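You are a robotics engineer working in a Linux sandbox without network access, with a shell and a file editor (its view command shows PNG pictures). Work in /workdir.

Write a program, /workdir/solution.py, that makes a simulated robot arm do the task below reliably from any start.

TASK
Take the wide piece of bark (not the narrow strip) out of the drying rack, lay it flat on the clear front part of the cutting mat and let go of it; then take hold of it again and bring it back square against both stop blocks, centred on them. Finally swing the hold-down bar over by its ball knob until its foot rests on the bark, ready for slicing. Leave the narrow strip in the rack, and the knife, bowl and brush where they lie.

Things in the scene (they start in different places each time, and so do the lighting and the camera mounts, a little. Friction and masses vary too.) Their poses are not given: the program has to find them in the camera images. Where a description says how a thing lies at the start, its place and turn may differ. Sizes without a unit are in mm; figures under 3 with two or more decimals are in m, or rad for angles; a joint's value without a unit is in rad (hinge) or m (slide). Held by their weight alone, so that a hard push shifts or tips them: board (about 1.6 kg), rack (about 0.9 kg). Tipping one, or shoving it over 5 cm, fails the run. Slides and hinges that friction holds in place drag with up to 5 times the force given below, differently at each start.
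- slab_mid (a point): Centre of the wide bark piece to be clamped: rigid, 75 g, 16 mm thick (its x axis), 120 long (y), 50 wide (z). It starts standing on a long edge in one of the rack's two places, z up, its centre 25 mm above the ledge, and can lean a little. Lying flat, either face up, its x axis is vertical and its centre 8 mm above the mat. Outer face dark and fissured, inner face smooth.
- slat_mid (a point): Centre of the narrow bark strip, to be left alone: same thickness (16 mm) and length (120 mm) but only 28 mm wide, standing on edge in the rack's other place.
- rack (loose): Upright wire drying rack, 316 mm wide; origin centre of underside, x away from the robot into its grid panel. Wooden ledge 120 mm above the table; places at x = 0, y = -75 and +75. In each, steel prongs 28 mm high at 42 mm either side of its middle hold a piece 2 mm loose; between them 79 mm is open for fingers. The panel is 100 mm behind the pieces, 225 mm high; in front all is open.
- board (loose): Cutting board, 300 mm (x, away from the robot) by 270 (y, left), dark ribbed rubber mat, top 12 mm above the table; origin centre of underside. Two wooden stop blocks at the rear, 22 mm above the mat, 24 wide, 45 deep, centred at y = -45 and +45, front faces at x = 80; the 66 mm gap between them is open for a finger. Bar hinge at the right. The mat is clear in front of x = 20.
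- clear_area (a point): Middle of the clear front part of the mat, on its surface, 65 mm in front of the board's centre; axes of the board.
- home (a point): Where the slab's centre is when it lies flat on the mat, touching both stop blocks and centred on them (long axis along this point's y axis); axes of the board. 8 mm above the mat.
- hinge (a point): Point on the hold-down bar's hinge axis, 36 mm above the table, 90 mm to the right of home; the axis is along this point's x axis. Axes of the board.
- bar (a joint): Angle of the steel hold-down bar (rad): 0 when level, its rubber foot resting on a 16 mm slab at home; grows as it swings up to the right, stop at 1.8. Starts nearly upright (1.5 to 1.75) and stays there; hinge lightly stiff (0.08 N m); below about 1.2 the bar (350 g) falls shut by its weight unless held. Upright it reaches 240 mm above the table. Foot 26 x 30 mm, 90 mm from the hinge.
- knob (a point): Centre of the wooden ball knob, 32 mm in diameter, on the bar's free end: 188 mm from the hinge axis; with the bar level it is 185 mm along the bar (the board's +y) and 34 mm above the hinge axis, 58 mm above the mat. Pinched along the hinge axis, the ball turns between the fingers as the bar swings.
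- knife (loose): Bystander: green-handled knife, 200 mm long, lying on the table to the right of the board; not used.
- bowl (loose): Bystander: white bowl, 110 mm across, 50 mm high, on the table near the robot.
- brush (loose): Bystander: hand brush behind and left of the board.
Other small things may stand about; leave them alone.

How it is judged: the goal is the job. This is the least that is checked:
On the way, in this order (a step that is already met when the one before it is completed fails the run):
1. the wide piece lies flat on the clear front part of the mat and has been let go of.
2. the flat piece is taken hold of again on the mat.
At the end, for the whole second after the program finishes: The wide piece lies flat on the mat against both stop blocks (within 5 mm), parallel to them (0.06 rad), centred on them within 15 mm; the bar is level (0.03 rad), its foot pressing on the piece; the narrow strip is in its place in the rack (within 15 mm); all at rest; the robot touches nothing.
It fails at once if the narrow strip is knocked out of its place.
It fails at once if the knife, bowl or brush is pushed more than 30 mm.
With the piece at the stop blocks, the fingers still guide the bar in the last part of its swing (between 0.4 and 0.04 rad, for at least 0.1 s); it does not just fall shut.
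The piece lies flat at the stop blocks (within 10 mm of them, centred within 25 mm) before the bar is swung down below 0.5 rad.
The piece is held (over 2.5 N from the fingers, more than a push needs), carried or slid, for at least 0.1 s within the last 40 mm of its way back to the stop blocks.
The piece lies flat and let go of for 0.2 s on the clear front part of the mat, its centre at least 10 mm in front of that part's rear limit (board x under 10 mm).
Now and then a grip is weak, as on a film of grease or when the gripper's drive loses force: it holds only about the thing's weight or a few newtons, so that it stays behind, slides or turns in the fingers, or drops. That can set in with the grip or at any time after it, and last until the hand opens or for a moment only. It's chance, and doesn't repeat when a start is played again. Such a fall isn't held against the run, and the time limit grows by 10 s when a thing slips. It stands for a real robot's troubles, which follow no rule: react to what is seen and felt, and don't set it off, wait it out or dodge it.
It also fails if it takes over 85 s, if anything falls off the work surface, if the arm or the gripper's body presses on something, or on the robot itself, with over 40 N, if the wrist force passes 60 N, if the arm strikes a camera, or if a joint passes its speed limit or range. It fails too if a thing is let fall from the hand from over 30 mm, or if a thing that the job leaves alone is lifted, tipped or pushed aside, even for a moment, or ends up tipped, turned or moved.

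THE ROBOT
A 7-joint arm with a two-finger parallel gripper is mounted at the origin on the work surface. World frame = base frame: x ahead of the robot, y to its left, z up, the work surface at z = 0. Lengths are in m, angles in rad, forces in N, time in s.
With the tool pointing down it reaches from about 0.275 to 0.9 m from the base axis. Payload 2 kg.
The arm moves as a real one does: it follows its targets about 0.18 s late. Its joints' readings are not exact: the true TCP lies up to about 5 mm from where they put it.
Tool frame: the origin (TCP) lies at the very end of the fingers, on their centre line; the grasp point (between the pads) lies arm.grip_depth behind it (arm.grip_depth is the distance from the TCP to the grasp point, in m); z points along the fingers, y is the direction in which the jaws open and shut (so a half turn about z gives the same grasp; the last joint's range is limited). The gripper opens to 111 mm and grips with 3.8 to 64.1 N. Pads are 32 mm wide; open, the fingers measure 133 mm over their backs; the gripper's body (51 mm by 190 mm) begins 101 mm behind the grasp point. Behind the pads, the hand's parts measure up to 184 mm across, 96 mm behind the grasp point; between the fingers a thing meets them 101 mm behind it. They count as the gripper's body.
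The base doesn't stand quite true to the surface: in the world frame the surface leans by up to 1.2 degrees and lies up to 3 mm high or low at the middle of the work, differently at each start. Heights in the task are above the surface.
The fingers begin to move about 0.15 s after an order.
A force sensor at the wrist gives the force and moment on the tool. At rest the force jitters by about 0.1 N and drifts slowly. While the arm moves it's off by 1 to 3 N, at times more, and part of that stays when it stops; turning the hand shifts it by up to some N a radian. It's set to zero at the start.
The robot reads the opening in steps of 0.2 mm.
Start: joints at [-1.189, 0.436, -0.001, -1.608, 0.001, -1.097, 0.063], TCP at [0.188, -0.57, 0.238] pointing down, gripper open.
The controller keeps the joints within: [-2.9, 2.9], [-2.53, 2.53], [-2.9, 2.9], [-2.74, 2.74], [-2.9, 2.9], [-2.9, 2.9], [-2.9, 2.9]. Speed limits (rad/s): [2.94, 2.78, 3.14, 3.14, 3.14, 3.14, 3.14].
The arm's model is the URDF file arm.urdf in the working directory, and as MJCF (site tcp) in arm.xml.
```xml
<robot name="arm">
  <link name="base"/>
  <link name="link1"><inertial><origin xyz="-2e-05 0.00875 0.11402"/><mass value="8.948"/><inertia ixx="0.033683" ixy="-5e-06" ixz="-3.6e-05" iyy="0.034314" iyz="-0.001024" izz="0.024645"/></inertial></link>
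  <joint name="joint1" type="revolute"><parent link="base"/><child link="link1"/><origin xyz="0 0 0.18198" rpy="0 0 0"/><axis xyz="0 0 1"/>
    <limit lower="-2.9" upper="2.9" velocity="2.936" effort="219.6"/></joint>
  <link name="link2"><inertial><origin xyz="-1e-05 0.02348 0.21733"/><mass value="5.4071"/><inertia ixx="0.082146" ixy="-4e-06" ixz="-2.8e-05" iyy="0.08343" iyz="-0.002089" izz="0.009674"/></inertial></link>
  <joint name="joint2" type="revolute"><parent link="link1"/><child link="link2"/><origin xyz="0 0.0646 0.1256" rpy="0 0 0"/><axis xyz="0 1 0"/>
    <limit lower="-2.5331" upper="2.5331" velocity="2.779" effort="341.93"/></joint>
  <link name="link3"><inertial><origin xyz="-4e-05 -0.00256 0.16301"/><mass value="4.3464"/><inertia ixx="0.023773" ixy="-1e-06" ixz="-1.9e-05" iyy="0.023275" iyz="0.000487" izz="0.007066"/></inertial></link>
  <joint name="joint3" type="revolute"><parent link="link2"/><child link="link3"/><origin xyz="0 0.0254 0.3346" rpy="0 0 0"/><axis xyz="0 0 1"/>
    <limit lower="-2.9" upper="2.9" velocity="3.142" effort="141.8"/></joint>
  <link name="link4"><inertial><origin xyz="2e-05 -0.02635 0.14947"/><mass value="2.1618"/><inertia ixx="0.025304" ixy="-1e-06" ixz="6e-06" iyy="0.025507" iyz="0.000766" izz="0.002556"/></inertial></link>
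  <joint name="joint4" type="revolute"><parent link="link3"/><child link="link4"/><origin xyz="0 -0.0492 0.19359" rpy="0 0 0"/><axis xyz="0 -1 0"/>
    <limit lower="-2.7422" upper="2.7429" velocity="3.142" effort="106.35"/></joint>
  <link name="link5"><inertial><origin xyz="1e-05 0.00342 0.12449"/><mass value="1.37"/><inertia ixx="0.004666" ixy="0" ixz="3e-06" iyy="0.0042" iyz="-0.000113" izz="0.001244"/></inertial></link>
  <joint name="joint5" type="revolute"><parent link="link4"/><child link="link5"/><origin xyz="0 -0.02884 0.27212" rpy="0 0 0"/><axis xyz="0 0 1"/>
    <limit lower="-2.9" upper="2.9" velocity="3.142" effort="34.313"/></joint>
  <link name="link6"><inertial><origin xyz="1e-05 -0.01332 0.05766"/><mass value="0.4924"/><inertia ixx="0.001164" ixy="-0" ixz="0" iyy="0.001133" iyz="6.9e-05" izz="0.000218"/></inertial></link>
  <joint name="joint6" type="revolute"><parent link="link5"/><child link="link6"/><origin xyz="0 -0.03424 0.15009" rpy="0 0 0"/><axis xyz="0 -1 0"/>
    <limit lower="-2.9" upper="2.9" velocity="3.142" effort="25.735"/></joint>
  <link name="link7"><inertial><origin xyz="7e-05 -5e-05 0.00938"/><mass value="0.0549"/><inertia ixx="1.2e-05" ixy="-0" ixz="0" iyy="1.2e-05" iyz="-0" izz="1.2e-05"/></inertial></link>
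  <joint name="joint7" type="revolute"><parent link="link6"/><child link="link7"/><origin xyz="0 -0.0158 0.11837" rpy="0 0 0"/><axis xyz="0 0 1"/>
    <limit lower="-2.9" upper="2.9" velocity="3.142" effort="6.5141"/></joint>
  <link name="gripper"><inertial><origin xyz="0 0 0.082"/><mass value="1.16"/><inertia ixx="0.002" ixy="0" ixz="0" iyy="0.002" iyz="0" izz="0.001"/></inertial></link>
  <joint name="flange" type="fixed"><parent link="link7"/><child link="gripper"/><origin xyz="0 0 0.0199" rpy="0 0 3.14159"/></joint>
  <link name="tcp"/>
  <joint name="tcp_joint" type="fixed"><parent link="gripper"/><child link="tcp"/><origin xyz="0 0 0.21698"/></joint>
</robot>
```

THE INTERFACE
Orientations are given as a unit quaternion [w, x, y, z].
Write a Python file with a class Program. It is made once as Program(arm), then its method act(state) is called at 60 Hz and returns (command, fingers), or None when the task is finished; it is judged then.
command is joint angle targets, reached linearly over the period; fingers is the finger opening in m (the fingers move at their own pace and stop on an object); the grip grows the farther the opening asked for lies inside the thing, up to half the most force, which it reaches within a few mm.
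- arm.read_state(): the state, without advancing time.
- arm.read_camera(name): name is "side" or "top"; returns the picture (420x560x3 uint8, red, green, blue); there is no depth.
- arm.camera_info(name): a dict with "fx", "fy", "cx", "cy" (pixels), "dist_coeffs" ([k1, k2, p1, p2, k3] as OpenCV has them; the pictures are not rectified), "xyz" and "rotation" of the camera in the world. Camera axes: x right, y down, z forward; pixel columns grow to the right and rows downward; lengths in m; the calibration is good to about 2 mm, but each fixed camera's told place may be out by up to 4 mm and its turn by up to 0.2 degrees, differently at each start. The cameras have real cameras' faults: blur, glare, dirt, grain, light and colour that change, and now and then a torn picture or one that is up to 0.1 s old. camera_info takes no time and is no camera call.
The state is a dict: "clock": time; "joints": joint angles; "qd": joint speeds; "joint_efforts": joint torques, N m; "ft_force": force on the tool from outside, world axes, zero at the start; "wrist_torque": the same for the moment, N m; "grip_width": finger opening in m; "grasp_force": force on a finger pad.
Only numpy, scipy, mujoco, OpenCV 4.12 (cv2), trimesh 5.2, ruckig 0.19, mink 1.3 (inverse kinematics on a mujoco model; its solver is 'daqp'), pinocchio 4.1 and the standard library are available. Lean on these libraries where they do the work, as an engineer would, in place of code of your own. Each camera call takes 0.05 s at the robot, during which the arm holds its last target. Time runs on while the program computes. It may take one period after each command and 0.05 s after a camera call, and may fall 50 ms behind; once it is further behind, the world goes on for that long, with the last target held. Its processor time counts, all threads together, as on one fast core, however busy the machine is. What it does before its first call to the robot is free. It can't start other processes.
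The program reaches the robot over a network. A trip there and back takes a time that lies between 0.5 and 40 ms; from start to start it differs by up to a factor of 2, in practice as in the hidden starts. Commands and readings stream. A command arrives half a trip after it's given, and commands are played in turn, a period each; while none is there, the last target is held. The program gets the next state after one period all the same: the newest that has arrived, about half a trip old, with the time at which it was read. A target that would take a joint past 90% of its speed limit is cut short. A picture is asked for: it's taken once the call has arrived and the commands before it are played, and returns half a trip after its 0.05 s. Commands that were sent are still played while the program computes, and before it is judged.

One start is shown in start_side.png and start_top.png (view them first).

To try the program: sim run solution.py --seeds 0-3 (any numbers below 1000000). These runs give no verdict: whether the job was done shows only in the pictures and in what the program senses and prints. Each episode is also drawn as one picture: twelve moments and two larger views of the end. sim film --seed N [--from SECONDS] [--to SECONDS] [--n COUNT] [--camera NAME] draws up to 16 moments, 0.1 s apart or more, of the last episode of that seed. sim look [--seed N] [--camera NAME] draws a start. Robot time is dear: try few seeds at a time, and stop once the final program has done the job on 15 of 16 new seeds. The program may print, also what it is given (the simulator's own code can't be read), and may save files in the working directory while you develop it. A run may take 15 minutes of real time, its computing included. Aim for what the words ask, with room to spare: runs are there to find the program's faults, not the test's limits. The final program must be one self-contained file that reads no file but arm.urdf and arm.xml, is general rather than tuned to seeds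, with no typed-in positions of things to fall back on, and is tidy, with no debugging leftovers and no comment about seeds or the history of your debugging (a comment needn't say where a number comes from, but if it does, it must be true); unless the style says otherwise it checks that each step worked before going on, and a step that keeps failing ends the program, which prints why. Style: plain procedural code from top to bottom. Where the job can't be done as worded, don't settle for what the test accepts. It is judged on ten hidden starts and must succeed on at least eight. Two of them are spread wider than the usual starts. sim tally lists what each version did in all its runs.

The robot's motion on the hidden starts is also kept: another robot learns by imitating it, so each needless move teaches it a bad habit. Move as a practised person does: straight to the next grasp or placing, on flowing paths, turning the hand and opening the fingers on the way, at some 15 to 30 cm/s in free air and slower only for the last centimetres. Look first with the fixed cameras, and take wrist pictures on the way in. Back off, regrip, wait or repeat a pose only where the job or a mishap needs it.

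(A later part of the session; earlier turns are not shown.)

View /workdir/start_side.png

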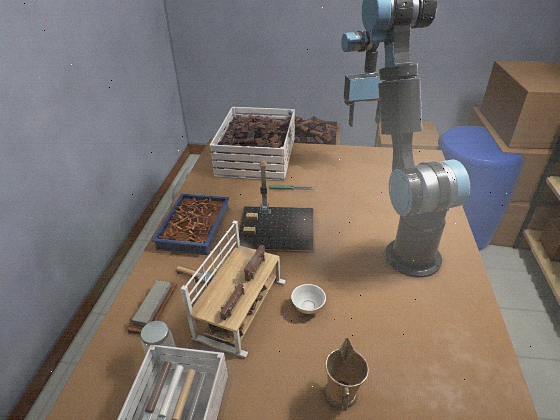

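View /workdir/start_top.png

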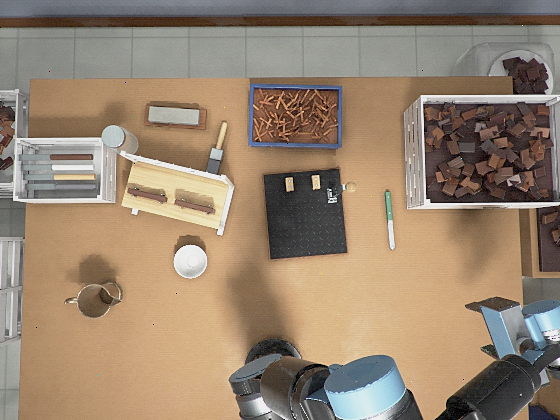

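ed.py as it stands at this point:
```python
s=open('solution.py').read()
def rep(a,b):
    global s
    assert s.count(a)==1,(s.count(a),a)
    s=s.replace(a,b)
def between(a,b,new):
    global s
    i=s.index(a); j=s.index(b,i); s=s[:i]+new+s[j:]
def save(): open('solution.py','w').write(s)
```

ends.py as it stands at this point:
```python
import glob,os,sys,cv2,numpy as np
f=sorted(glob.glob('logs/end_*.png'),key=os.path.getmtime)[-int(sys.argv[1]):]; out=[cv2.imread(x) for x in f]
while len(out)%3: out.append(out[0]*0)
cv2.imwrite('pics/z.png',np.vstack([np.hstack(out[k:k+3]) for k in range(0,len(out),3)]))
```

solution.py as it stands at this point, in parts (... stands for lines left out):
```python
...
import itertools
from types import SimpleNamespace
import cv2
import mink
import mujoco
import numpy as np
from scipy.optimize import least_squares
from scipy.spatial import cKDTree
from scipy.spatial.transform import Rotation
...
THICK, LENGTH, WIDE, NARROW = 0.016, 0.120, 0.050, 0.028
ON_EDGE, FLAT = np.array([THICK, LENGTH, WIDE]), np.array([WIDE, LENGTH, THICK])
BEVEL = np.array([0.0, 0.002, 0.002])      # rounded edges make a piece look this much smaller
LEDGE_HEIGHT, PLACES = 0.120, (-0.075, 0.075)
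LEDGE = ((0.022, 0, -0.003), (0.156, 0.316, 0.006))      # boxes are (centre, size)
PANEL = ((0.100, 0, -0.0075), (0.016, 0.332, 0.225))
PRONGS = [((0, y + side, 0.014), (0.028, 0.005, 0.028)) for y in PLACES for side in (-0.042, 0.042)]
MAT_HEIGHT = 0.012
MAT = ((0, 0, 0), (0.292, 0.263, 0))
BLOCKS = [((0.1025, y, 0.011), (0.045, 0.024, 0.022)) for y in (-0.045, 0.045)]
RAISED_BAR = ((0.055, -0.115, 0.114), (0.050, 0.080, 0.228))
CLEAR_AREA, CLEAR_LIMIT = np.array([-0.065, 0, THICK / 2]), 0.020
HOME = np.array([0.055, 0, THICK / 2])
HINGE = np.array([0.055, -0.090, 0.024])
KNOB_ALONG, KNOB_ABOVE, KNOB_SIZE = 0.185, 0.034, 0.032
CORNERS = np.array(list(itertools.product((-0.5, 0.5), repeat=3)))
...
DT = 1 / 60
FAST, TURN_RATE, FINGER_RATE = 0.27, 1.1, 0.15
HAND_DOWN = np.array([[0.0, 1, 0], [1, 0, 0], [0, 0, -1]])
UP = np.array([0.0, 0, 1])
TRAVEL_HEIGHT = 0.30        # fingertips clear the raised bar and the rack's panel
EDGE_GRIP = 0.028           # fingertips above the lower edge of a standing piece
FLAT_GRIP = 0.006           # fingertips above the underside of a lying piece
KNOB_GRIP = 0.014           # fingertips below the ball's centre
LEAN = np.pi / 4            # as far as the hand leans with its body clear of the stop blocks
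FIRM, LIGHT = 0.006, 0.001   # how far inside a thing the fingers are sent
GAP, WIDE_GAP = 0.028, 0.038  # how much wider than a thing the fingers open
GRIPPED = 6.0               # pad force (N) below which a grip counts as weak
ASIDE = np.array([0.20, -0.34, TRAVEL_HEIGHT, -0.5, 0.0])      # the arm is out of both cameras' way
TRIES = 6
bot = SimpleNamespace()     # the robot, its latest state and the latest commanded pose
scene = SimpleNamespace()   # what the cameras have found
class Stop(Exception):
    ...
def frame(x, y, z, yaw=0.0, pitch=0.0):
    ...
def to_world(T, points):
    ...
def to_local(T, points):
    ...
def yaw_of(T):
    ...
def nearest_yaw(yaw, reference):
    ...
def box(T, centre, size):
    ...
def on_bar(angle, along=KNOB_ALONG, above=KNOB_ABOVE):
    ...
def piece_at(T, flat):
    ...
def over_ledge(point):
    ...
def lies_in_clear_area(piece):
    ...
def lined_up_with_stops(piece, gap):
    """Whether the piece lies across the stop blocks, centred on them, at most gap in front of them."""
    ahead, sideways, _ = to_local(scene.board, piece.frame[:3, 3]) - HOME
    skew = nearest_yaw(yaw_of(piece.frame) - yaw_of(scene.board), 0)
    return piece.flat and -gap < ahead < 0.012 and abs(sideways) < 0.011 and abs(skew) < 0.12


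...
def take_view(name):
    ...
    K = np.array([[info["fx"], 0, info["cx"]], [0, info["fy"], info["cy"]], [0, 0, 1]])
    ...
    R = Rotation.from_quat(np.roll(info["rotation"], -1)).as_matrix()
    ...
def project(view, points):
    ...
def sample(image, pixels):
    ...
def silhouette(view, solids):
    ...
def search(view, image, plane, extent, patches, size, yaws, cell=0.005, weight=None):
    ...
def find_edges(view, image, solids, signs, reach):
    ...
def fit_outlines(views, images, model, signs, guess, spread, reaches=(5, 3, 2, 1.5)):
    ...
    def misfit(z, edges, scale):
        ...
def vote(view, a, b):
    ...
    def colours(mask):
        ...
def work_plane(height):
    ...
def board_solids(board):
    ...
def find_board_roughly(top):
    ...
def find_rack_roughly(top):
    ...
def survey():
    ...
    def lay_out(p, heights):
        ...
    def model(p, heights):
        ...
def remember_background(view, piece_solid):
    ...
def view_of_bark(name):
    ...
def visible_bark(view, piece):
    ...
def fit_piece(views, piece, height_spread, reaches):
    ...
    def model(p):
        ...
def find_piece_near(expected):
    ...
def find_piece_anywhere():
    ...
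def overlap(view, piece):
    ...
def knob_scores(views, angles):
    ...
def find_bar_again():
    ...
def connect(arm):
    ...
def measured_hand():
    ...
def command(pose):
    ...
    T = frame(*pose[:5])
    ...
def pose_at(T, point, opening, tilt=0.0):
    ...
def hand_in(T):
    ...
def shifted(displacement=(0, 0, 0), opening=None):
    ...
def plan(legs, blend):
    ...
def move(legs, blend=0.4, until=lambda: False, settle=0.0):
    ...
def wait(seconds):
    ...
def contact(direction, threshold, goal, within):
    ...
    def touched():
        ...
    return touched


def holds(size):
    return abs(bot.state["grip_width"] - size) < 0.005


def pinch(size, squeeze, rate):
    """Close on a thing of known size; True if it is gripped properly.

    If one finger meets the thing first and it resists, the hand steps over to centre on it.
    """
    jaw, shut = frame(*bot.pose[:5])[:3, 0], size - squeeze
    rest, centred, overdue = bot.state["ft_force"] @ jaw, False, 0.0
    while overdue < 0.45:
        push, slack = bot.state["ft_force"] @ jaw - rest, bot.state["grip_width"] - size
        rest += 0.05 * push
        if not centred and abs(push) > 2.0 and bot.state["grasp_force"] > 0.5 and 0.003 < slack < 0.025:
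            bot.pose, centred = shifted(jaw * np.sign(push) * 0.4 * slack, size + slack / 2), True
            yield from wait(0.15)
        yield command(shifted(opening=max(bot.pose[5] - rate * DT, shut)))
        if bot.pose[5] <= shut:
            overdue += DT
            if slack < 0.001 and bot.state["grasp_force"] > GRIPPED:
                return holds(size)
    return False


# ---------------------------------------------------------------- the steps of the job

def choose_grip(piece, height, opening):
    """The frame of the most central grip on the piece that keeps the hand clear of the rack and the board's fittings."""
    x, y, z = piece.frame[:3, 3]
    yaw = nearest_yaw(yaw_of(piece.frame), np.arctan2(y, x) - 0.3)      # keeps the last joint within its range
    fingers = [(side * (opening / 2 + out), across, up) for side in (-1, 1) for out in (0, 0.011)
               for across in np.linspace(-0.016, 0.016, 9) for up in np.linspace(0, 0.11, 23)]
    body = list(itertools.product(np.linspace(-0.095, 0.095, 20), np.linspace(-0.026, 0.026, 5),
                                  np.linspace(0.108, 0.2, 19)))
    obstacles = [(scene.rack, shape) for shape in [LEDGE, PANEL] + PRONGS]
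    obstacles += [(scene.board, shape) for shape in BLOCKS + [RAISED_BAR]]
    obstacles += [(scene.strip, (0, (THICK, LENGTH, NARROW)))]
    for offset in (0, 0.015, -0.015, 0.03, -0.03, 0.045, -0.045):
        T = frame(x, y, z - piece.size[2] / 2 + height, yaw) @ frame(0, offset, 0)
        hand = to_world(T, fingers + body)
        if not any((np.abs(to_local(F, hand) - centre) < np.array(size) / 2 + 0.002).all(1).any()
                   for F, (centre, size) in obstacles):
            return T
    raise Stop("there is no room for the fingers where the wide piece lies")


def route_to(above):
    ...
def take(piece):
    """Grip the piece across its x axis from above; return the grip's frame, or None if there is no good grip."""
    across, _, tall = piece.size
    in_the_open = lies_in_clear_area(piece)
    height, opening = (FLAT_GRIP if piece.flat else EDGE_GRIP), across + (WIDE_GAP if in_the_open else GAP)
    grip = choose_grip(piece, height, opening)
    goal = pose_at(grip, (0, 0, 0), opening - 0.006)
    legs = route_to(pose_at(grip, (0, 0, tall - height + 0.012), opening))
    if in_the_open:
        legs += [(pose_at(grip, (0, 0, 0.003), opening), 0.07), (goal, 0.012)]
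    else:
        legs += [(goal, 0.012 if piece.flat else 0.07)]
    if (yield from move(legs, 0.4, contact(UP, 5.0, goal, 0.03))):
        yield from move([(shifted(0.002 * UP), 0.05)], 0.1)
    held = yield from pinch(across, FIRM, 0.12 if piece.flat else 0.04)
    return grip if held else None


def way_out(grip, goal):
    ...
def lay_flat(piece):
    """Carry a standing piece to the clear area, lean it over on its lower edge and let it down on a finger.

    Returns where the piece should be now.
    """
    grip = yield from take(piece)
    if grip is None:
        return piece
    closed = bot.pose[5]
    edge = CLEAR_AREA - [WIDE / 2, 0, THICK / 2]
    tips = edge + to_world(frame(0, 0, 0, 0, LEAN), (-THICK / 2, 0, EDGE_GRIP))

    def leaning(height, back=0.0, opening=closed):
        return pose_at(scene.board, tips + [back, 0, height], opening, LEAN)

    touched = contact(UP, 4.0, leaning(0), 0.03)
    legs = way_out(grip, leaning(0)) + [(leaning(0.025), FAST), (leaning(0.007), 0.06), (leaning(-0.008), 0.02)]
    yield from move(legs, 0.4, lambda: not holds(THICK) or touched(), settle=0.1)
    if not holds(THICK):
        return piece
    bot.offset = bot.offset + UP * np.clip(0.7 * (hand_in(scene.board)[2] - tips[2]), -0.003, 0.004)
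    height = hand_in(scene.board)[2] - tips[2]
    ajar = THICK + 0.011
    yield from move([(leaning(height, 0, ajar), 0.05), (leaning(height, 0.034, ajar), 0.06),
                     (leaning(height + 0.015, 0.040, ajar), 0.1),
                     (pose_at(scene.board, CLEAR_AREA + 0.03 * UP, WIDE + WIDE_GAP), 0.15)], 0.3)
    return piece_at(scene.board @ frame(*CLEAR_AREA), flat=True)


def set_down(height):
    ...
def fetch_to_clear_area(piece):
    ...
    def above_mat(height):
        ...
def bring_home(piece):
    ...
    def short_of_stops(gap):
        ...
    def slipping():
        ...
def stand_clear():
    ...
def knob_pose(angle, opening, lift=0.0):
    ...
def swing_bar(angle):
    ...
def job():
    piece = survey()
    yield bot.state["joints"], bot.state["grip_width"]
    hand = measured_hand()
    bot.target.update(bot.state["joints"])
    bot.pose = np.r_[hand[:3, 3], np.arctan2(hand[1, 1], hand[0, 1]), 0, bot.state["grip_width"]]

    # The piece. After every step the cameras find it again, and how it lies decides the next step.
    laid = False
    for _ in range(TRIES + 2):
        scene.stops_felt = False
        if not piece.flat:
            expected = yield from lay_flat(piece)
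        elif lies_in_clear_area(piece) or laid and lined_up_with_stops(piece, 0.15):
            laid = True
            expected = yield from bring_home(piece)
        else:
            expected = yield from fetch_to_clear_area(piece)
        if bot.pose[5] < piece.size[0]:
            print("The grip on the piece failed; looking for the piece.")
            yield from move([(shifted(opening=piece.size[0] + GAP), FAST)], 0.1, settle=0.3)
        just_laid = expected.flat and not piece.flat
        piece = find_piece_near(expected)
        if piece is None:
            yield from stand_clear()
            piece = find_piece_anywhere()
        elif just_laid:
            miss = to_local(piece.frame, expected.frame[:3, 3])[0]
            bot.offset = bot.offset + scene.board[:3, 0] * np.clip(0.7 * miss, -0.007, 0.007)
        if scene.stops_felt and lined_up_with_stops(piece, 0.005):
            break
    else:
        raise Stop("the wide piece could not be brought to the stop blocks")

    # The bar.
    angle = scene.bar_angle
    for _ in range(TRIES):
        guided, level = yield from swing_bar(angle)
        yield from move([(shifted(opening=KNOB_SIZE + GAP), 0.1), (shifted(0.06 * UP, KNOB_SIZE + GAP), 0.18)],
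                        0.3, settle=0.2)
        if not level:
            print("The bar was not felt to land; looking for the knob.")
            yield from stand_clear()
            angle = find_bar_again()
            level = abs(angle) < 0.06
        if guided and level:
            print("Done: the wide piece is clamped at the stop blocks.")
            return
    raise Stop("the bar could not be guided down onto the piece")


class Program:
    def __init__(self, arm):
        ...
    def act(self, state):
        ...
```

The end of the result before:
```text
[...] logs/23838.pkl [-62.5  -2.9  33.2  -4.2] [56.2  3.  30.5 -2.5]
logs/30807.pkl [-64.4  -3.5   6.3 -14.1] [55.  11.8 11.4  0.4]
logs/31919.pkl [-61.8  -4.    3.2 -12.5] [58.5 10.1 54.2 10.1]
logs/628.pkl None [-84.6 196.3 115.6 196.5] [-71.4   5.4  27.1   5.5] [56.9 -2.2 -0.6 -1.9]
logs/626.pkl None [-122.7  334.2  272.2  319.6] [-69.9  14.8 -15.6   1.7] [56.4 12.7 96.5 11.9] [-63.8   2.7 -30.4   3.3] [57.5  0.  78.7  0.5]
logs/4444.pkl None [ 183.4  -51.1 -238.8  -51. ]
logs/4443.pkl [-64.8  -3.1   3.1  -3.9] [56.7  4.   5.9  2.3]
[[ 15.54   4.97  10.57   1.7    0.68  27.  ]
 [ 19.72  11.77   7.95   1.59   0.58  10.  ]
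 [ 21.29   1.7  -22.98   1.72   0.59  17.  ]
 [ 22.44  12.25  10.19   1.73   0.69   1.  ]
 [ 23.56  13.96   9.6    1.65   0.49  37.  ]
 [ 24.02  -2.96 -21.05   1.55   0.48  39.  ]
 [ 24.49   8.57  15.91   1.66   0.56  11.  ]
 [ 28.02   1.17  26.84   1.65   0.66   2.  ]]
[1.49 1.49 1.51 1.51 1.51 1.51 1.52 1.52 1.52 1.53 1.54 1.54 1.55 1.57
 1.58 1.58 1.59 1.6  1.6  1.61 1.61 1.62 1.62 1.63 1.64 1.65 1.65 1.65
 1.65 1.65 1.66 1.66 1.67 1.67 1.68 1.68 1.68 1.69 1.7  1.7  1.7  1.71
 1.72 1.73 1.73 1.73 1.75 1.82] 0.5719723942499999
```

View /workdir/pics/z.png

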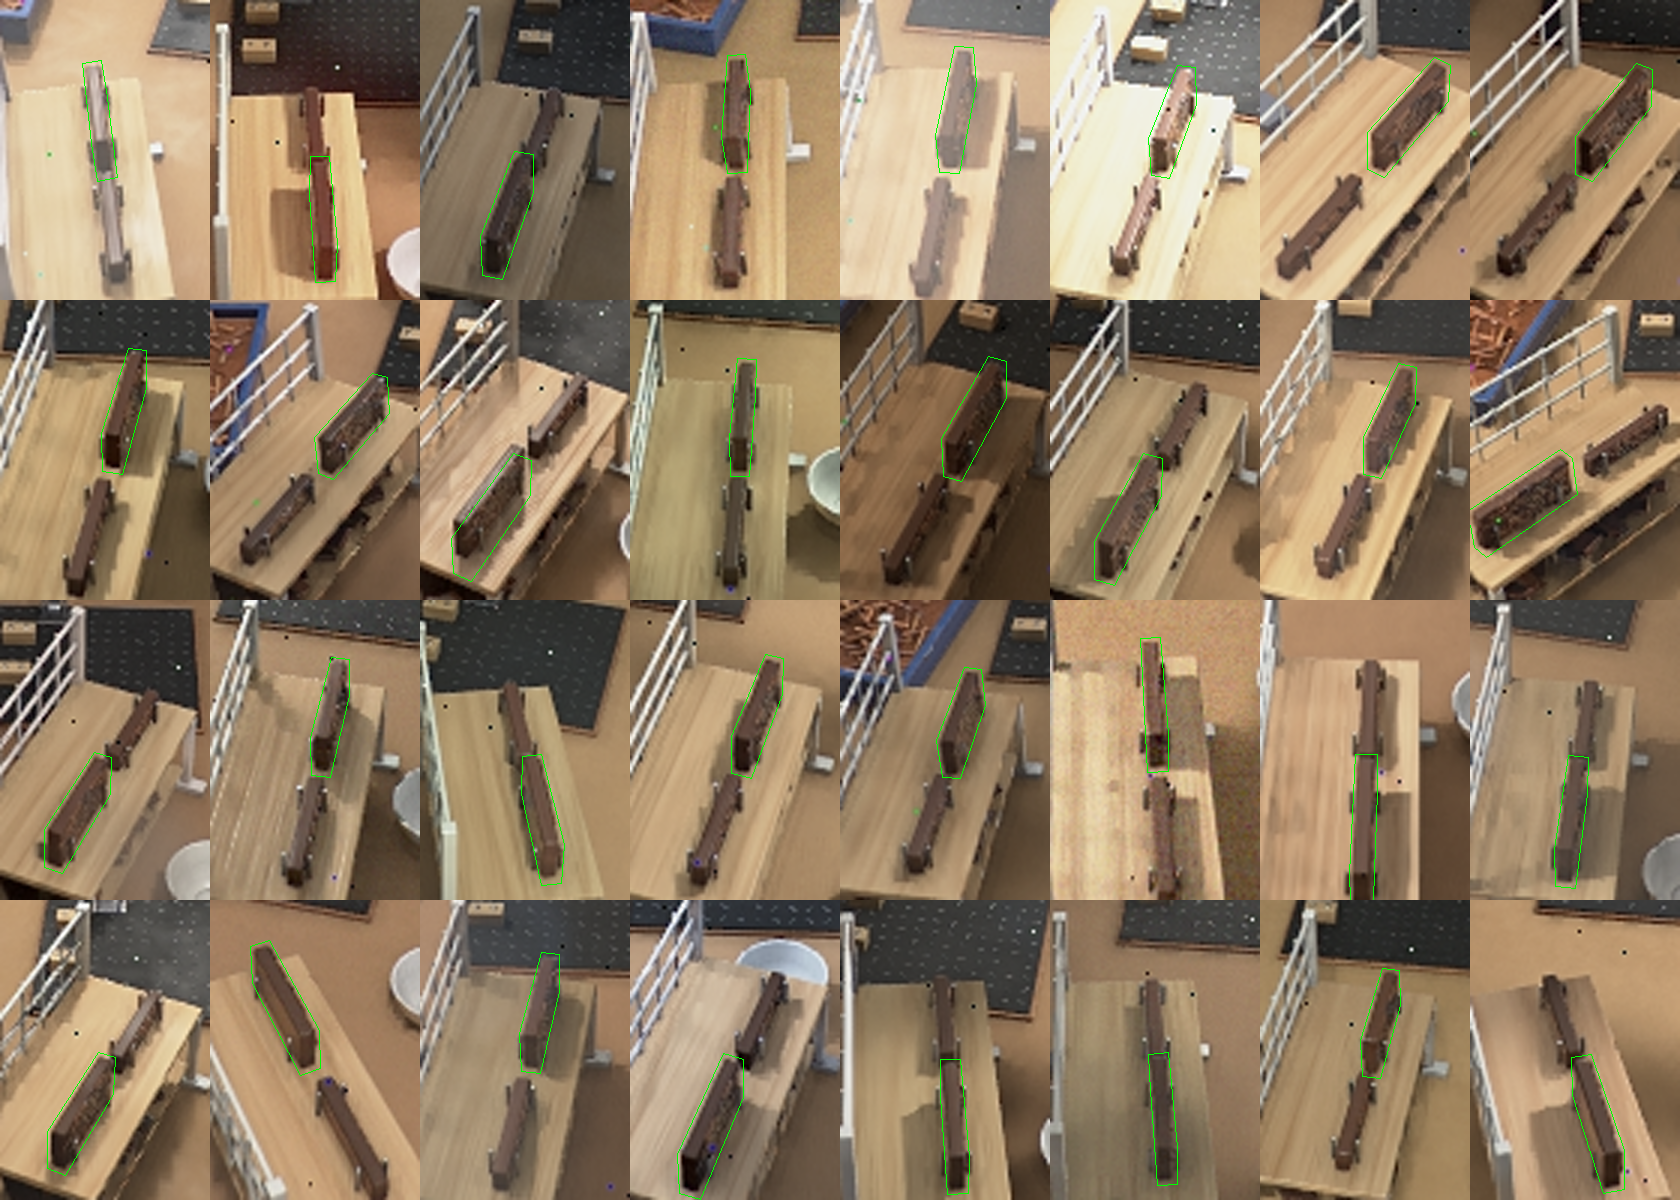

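```bash
cd /workdir; python - <<'E'
from ed import *
rep("abs(skew) < 0.12","abs(skew) < 0.2")
rep('''    yaw = nearest_yaw(yaw_of(piece.frame), np.arctan2(y, x) - 0.3)      # keeps the last joint within its range
''','''    yaw = nearest_yaw(yaw_of(piece.frame), yaw_of(scene.board))
    if yaw - np.arctan2(y, x) > 1.3:        # beyond the last joint's range: the same grip, half a turn back
        yaw -= np.pi
''')
rep('''def choose_grip(piece, height, opening):
    """The frame of the most central grip on the piece that keeps the hand clear of the rack and the board's fittings."""
''','''def choose_grip(piece, height, gap):
    """The frame and opening of the most central grip that keeps the hand clear of the rack and the board's fittings."""
''')
between("    fingers = [(side","    body = list",'')
between("    for offset in (0, 0.015","    raise Stop(\"there is no room",'''    offsets = (0, 0.015, -0.015, 0.03, -0.03, 0.045, -0.045)
    for opening, offset in itertools.product(piece.size[0] + np.array([gap, gap / 2]), offsets):
        fingers = list(itertools.product([side * (opening / 2 + out) for side in (-1, 1) for out in (0, 0.011)],
                                         np.linspace(-0.016, 0.016, 9), np.linspace(0, 0.11, 23)))
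        T = frame(x, y, z - piece.size[2] / 2 + height, yaw) @ frame(0, offset, 0)
        hand = to_world(T, fingers + body)
        if not any((np.abs(to_local(F, hand) - centre) < np.array(size) / 2 + 0.002).all(1).any()
                   for F, (centre, size) in obstacles):
            return T, opening
''')
rep('''    height, opening = (FLAT_GRIP if piece.flat else EDGE_GRIP), across + (WIDE_GAP if in_the_open else GAP)
    grip = choose_grip(piece, height, opening)
''','''    height = FLAT_GRIP if piece.flat else EDGE_GRIP
    grip, opening = choose_grip(piece, height, WIDE_GAP if in_the_open else GAP)
''')
rep('''def pinch(size, squeeze, rate):
''','''def pinch(size, squeeze, rate):
    """Grip a thing of known size; True if it is held. A grip that feels weak is opened and taken once more."""
    opening = bot.pose[5]
    if (yield from close_fingers(size, squeeze, rate)):
        return True
    if not holds(size):
        return False
    yield from move([(shifted(opening=opening), FAST)], 0.1, settle=0.2)
    return (yield from close_fingers(size, squeeze, rate))


def close_fingers(size, squeeze, rate):
''')
rep('''    legs = way_out(grip, leaning(0)) + [(leaning(0.025), FAST), (leaning(0.007), 0.06), (leaning(-0.008), 0.02)]
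''','''    swooping = pose_at(scene.board, tips + [0, 0.02, 0.065], closed, 0.8 * LEAN)
    legs = way_out(grip, leaning(0)) + [(swooping, FAST), (leaning(0.024), 0.2), (leaning(0.007), 0.06),
                                        (leaning(-0.008), 0.02)]
''')
rep('''                        0.3, settle=0.2)''','''                        0.25, settle=0.2)''')
save()
E
mk(){ (cat solution.py hooks.py fault.py; echo "STEP,DELAY='$2',$3") > $1; }
mk f1.py lay_flat 0.75; mk f2.py swing_bar 0.3; mk f3.py lay_flat 2.0; mk f4.py bring_home 0.35
F="grep -v -e set_down -e take -e drawn -e pinch -e peaks -e printed -e stand_clear"
sim run f1.py --seeds 14-16 | $F;  sim run f2.py --seeds 17 | $F; sim run f3.py --seeds 18-19 | $F;  sim run f4.py --seeds 20 | $F; python ends.py 7
```

View /workdir/pics/z.png

```text
seed 14: stopped at 39.59 s: the arm or the gripper's body pressed on something with over 40 N (39.59 s, 0.92 s of it while the program computed)
    0.00 survey ([0.8, 0.63], 'rack', array([  0.7, -76.4,  25. ]), array([412. , 268.6]), -0.36, 'board', array([ 566.3, -170.5]), 0.11, 'bar 1.66')
    6.64 lay_flat True [-177.9  296.6  191. ] off [0. 0. 0.] Fmax [3.3 2.9 2.8] w 22.2 g 0.0
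    The grip on the piece failed; looking for the piece.
    7.28 find_piece_near (0.48, None)
    10.15 find_piece_anywhere (False, array([171.2, 825.3,  13.4]), -0.103)
    17.97 lay_flat True [171.2 825.2  16.4] off [0. 0. 0.] Fmax [2.6 2.6 4.3] w 9.9 g 0.0
    The grip on the piece failed; looking for the piece.
    18.60 find_piece_near (0.6, (False, array([180.8, 798.2,  13.4]), -0.094))
    21.27 lay_flat True [180.8 798.2  16.4] off [0. 0. 0.] Fmax [0.9 1.  1.9] w 9.9 g 0.0
    The grip on the piece failed; looking for the piece.
    21.90 find_piece_near (0.73, (False, array([177.3, 780.5,  13.4]), -0.102))
    24.49 lay_flat True [177.3 780.5  16.4] off [0. 0. 0.] Fmax [1.3 1.5 1.2] w 9.9 g 0.0
    The grip on the piece failed; looking for the piece.
    25.12 find_piece_near (0.72, (False, array([178.1, 780.7,  13.4]), -0.089))
    27.61 lay_flat True [178.2 780.7  16.4] off [0. 0. 0.] Fmax [1.5 0.5 1.2] w 9.9 g 0.0
    The grip on the piece failed; looking for the piece.
    28.24 find_piece_near (0.71, (False, array([178.8, 780.3,  13.4]), -0.103))
    30.73 lay_flat True [178.8 780.3  16.4] off [0. 0. 0.] Fmax [1.3 0.7 1.6] w 9.9 g 0.0
    The grip on the piece failed; looking for the piece.
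    31.37 find_piece_near (0.72, (False, array([178.8, 780.3,  13.4]), -0.107))
    33.85 lay_flat True [178.8 780.2  16.4] off [0. 0. 0.] Fmax [0.8 1.2 1.8] w 9.9 g 0.0
    The grip on the piece failed; looking for the piece.
    34.48 find_piece_near (0.72, (False, array([178.5, 780.3,  13.4]), -0.101))
    36.98 lay_flat True [178.5 780.3  16.4] off [0. 0. 0.] Fmax [1.  1.1 1.1] w 9.9 g 0.0
    The grip on the piece failed; looking for the piece.
    37.61 find_piece_near (0.72, (False, array([178.6, 780.4,  13.4]), -0.1))
    STOPPED the wide piece could not be brought to the stop blocks
    END at 37.61
seed 15: ran (36.93 s, 0.59 s of it while the program computed)
    0.00 survey ([0.84, 0.72], 'rack', array([  0.5, -77.3,  25. ]), array([619.4, 316.7]), 0.27, 'board', array([577.3, -72.4]), 0.08, 'bar 1.60')
    7.01 lay_flat True [ 43.5 227.3 191. ] off [0. 0. 0.] Fmax [5.  4.4 2.2] w 22.0 g 0.0
    The grip on the piece failed; looking for the piece.
    7.64 find_piece_near (0.37, None)
    11.12 find_piece_anywhere (False, array([ 62.5, 265.6, 133.1]), 0.165)
    19.37   contact lay_flat miss -0.2
    21.23 lay_flat True [-65.   0.  38.] off [ 0.   0.  -0.1] Fmax [ 7.2  2.9 13.9] w 82.7 g 0.0
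    21.23 find_piece_near (0.78, (True, array([-66.1, -32.3,   8. ]), 0.016))
    24.55   contact bring_home miss 1.7
    25.47 bring_home True [55.  -0.2  6.5] off [-0.5 -0.  -0.1] Fmax [3.9 2.3 3.6] w 74.7 g 0.0
    25.47 find_piece_near (0.82, (True, array([56.8,  0.7,  8. ]), -0.009))
    30.83   contact swing_bar miss -0.7
    30.83 swing_bar True [55.5 95.4 43.3] off [-0.5 -0.  -0.1] Fmax [5.4 5.5 7.4] w 31.3 g 10.3
    Done: the wide piece is clamped at the stop blocks.
    END at 31.82
    board moved [-0.3 -0.1 -1.7]
    logs/17226.pkl
seed 16: ran (30.88 s, 0.28 s of it while the program computed)
    0.00 survey ([0.88, 0.7], 'rack', array([ -0.2, -71.8,  25. ]), array([389.2, 437. ]), 0.31, 'board', array([540.6, -95.2]), -0.05, 'bar 1.65')
    6.81 lay_flat True [-149.   439.8  189.5] off [0. 0. 0.] Fmax [5.3 6.6 2.3] w 10.6 g 0.0
    The grip on the piece failed; looking for the piece.
    7.44 find_piece_near (0.61, (False, array([-162.3,  484.5,  133. ]), 0.311))
    13.03   contact lay_flat miss 3.3
    14.89 lay_flat True [-65.  -0.  38.] off [0.  0.  2.3] Fmax [ 7.3  3.1 16.3] w 83.2 g 0.0
    14.89 find_piece_near (0.74, (True, array([-63.2, -36.6,   8. ]), 0.029))
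    18.20   contact bring_home miss 2.1
    19.12 bring_home True [55.  -0.2  6.5] off [-2.6  0.1  2.3] Fmax [3.2 1.5 3.5] w 75.2 g 0.0
    19.12 find_piece_near (0.82, (True, array([56. ,  0.3,  8. ]), -0.018))
    24.98   contact swing_bar miss -1.7
    24.98 swing_bar True [55.4 96.5 42.3] off [-2.6  0.1  2.3] Fmax [4.7 6.  8.7] w 31.3 g 10.5
    Done: the wide piece is clamped at the stop blocks.
    END at 25.96
    board moved [-1.1 -0.1 -6.4]
    logs/17225.pkl
3 run
seed 17: ran (33.93 s, 0.19 s of it while the program computed)
    0.00 survey ([0.87, 0.72], 'rack', array([  0.5, -74. ,  25. ]), array([539.9, 304.6]), 0.24, 'board', array([547.3, -96.1]), -0.04, 'bar 1.54')
    8.97   contact lay_flat miss -1.1
    10.84 lay_flat True [-65.  -0.  38.] off [ 0.   0.  -0.8] Fmax [4.  5.1 5.1] w 82.1 g 0.0
    10.84 find_piece_near (0.87, (True, array([-62.3,   0.2,   8. ]), 0.002))
    14.10   contact bring_home miss -0.6
    15.02 bring_home True [55.   0.   6.5] off [-1.3  0.  -0.8] Fmax [3.6 1.7 2.2] w 74.1 g 0.0
    15.02 find_piece_near (0.86, (True, array([59.3,  1.3,  8. ]), 0.068))
    18.14 swing_bar True [ 55.2 -53.4 193.6] off [-1.3  0.  -0.8] Fmax [4.9 4.2 5.8] w 42.6 g 0.0
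    The bar was not felt to land; looking for the knob.
    21.46 find_bar_again 1.4400000000000013
    28.01   contact swing_bar miss 0.4
    28.01 swing_bar True [55.3 97.4 44.3] off [-1.3  0.  -0.8] Fmax [ 6.2  6.3 15.7] w 31.3 g 10.3
    Done: the wide piece is clamped at the stop blocks.
    END at 28.99
    board moved [-1.   0.1 -2.1]
    logs/23071.pkl
1 run
seed 18: ran (36.61 s, 0.84 s of it while the program computed)
    0.00 survey ([0.86, 0.66], 'rack', array([-0.2, 72. , 25. ]), array([416.2, 210.3]), -0.39, 'board', array([ 585.3, -162.5]), -0.13, 'bar 1.76')
    8.31 lay_flat True [-162.2   67.2  136.2] off [0. 0. 0.] Fmax [4.3 4.5 2.8] w 22.0 g 0.0
    The grip on the piece failed; looking for the piece.
    8.94 find_piece_near (0.34, None)
    11.58 find_piece_anywhere (True, array([-138.3,   78.1,    7.1]), 0.003)
    20.96 fetch_to_clear_area True [-65.    0.1   5.6] off [0. 0. 0.] Fmax [ 2.4  4.7 26.1] w 74.7 g 0.0
    20.96 find_piece_near (0.67, (True, array([-61.5,  -3.1,   8. ]), -0.023))
    24.21   contact bring_home miss 2.5
    25.14 bring_home True [55.  -0.3  6.5] off [-2.5  0.3 -0. ] Fmax [5.5 1.5 2.2] w 74.7 g 0.0
    25.14 find_piece_near (0.77, (True, array([58.1, -1.6,  8. ]), 0.134))
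    30.73   contact swing_bar miss -0.4
    30.73 swing_bar True [54.6 94.4 43.6] off [-2.5  0.3 -0. ] Fmax [5.2 5.3 5.9] w 31.3 g 10.4
    Done: the wide piece is clamped at the stop blocks.
    END at 31.72
    board moved [ 0.1 -0.1  2.2]
    logs/24845.pkl
seed 19: stopped at 83.43 s: the program stopped with an error, or used up its computing time (83.43 s, 2.82 s of it while the program computed)
    Traceback (most recent call last):
      File "/workdir/f3.py", line 879, in act
        n='logs/%d.pkl'%os.getpid(); pickle.dump((LOG,SN,dict(vars(scene))),open(n,'wb')); print(n)
                                     ~~~~~~~~~~~^^^^^^^^^^^^^^^^^^^^^^^^^^^^^^^^^^^^^^^^^
    OSError: [Errno 27] File too large
    0.00 survey ([0.84, 0.72], 'rack', array([ 0.4, 75.4, 25. ]), array([544.8, 248.1]), 0.16, 'board', array([ 541.1, -147.8]), -0.13, 'bar 1.59')
    8.75 lay_flat True [-75.6  58.2 121.1] off [0. 0. 0.] Fmax [ 7.6  3.2 14.5] w 22.0 g 0.0
    The grip on the piece failed; looking for the piece.
    9.38 find_piece_near (0.4, None)
    12.17 find_piece_anywhere (True, array([-143.9,  137.6,    7.7]), 0.876)
    18.18 fetch_to_clear_area True [-144.8  136.3   11.3] off [0. 0. 0.] Fmax [ 4.2  5.7 16.3] w 44.9 g 9.8
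    The grip on the piece failed; looking for the piece.
    18.82 find_piece_near (0.44, None)
    22.11 find_piece_anywhere (True, array([-104.2,  156.1,   -2.2]), -0.206)
    27.14 fetch_to_clear_area True [-104.2  156.3   12.8] off [0. 0. 0.] Fmax [ 2.4  5.2 24.8] w 44.1 g 0.0
    The grip on the piece failed; looking for the piece.
    27.77 find_piece_near (0.41, None)
    31.21 find_piece_anywhere (True, array([-103.9,  157.7,    8.3]), -0.214)
    37.23 fetch_to_clear_area True [-95.7 155.6  12.6] off [0. 0. 0.] Fmax [ 2.2  3.1 22.5] w 44.1 g 0.0
    The grip on the piece failed; looking for the piece.
    37.86 find_piece_near (0.38, None)
    41.31 find_piece_anywhere (True, array([-103.8,  156.3,    8. ]), -0.23)
    47.27 fetch_to_clear_area True [-95.5 154.3  12.8] off [0. 0. 0.] Fmax [ 2.4  4.5 21.5] w 44.1 g 0.0
    The grip on the piece failed; looking for the piece.
    47.91 find_piece_near (0.38, None)
    51.33 find_piece_anywhere (True, array([-104.1,  156.5,    7.9]), -0.221)
    57.51 fetch_to_clear_area True [-95.9 154.4  12.7] off [0. 0. 0.] Fmax [ 2.6  4.3 22.3] w 44.1 g 0.0
    The grip on the piece failed; looking for the piece.
    58.14 find_piece_near (0.37, None)
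    61.58 find_piece_anywhere (True, array([-104.2,  156.4,    8. ]), -0.222)
    67.59 fetch_to_clear_area True [-95.9 154.4  12.8] off [0. 0. 0.] Fmax [ 2.7  4.  21. ] w 44.1 g 0.0
    The grip on the piece failed; looking for the piece.
    68.22 find_piece_near (0.37, None)
    71.66 find_piece_anywhere (True, array([-103.7,  156. ,    7.8]), -0.241)
    77.57 fetch_to_clear_area True [-95.3 153.9  12.8] off [0. 0. 0.] Fmax [ 2.9  4.2 20. ] w 44.1 g 0.0
    The grip on the piece failed; looking for the piece.
    78.20 find_piece_near (0.38, None)
    81.62 find_piece_anywhere (True, array([-105.1,  157.1,    8. ]), -0.192)
    STOPPED the wide piece could not be brought to the stop blocks
    END at 81.62
    board moved [0.2 0.  0.3]
2 run
seed 20: ran (29.52 s, 0.23 s of it while the program computed)
    0.00 survey ([0.86, 0.71], 'rack', array([ 0.2, 77.7, 25. ]), array([609.4, 223.4]), -0.13, 'board', array([ 471.2, -266. ]), 0.0, 'bar 1.61')
    10.17   contact lay_flat miss 0.1
    12.03 lay_flat True [-65.  -0.  38.] off [0.  0.  0.1] Fmax [ 8.6  9.3 13.8] w 82.7 g 0.0
    12.03 find_piece_near (0.84, (True, array([-65.5,  -4.7,   8. ]), 0.024))
    15.14 bring_home True [-10.8  -2.1   6.5] off [0.4 0.  0.1] Fmax [ 3.7  4.2 14.8] w 74.7 g 0.0
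    15.14 find_piece_near (0.81, (True, array([-8.7, -2. ,  8. ]), 0.027))
    18.03   contact bring_home miss 3.1
    18.93 bring_home True [55.   0.   6.5] off [-2.7 -0.   0.1] Fmax [5.7 1.3 2.8] w 74.7 g 0.0
    18.93 find_piece_near (0.76, (True, array([55.8, -1.9,  8. ]), -0.007))
    24.26   contact swing_bar miss 0.4
    24.26 swing_bar True [55.1 95.1 44.4] off [-2.7 -0.   0.1] Fmax [5.4 4.9 9.2] w 31.3 g 10.4
    Done: the wide piece is clamped at the stop blocks.
    END at 25.24
    board moved [ 0.  -0.1  1.8]
    logs/31825.pkl
1 run
```

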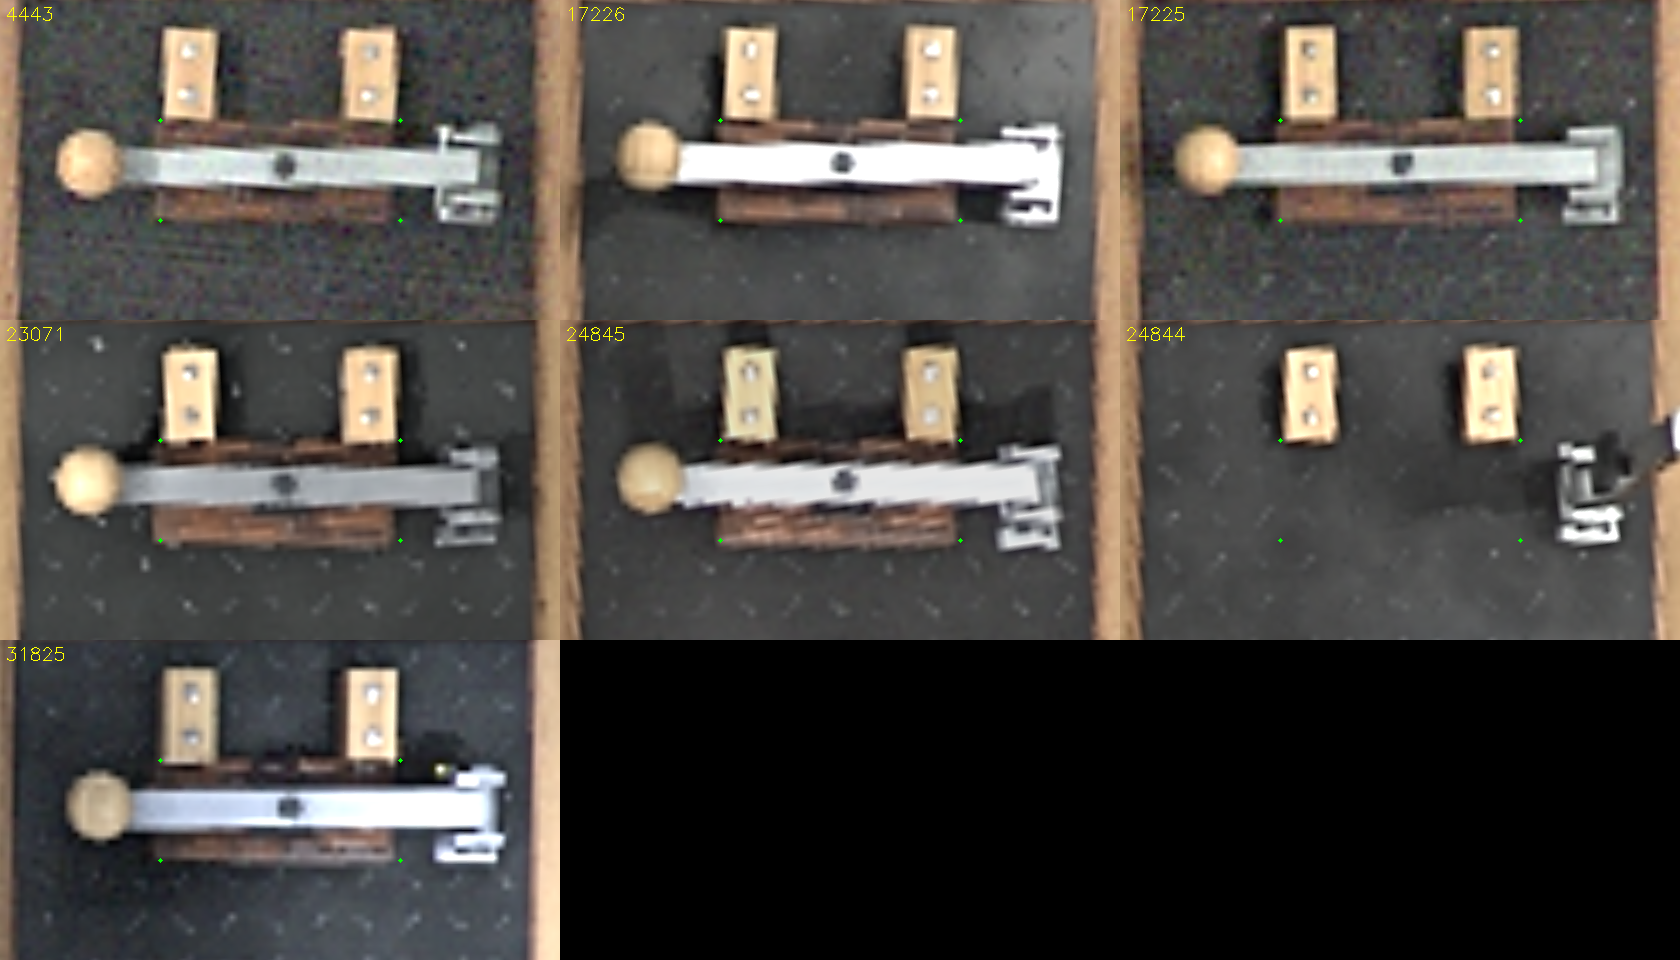

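```bash
cd /workdir; sim film --seed 14 --from 6.2 --to 10.2 --n 4 --camera top;  sim film --seed 19 --from 12 --to 32 --n 6 --camera top; sim film --seed 19 --from 26 --to 31 --n 4 --camera side
```

```text
picture: /workdir/pics/part_0_14.png
picture: /workdir/pics/part_1_19.png
picture: /workdir/pics/part_2_19.png
```

View /workdir/pics/part_0_14.png

View /workdir/pics/part_1_19.png

View /workdir/pics/part_2_19.png

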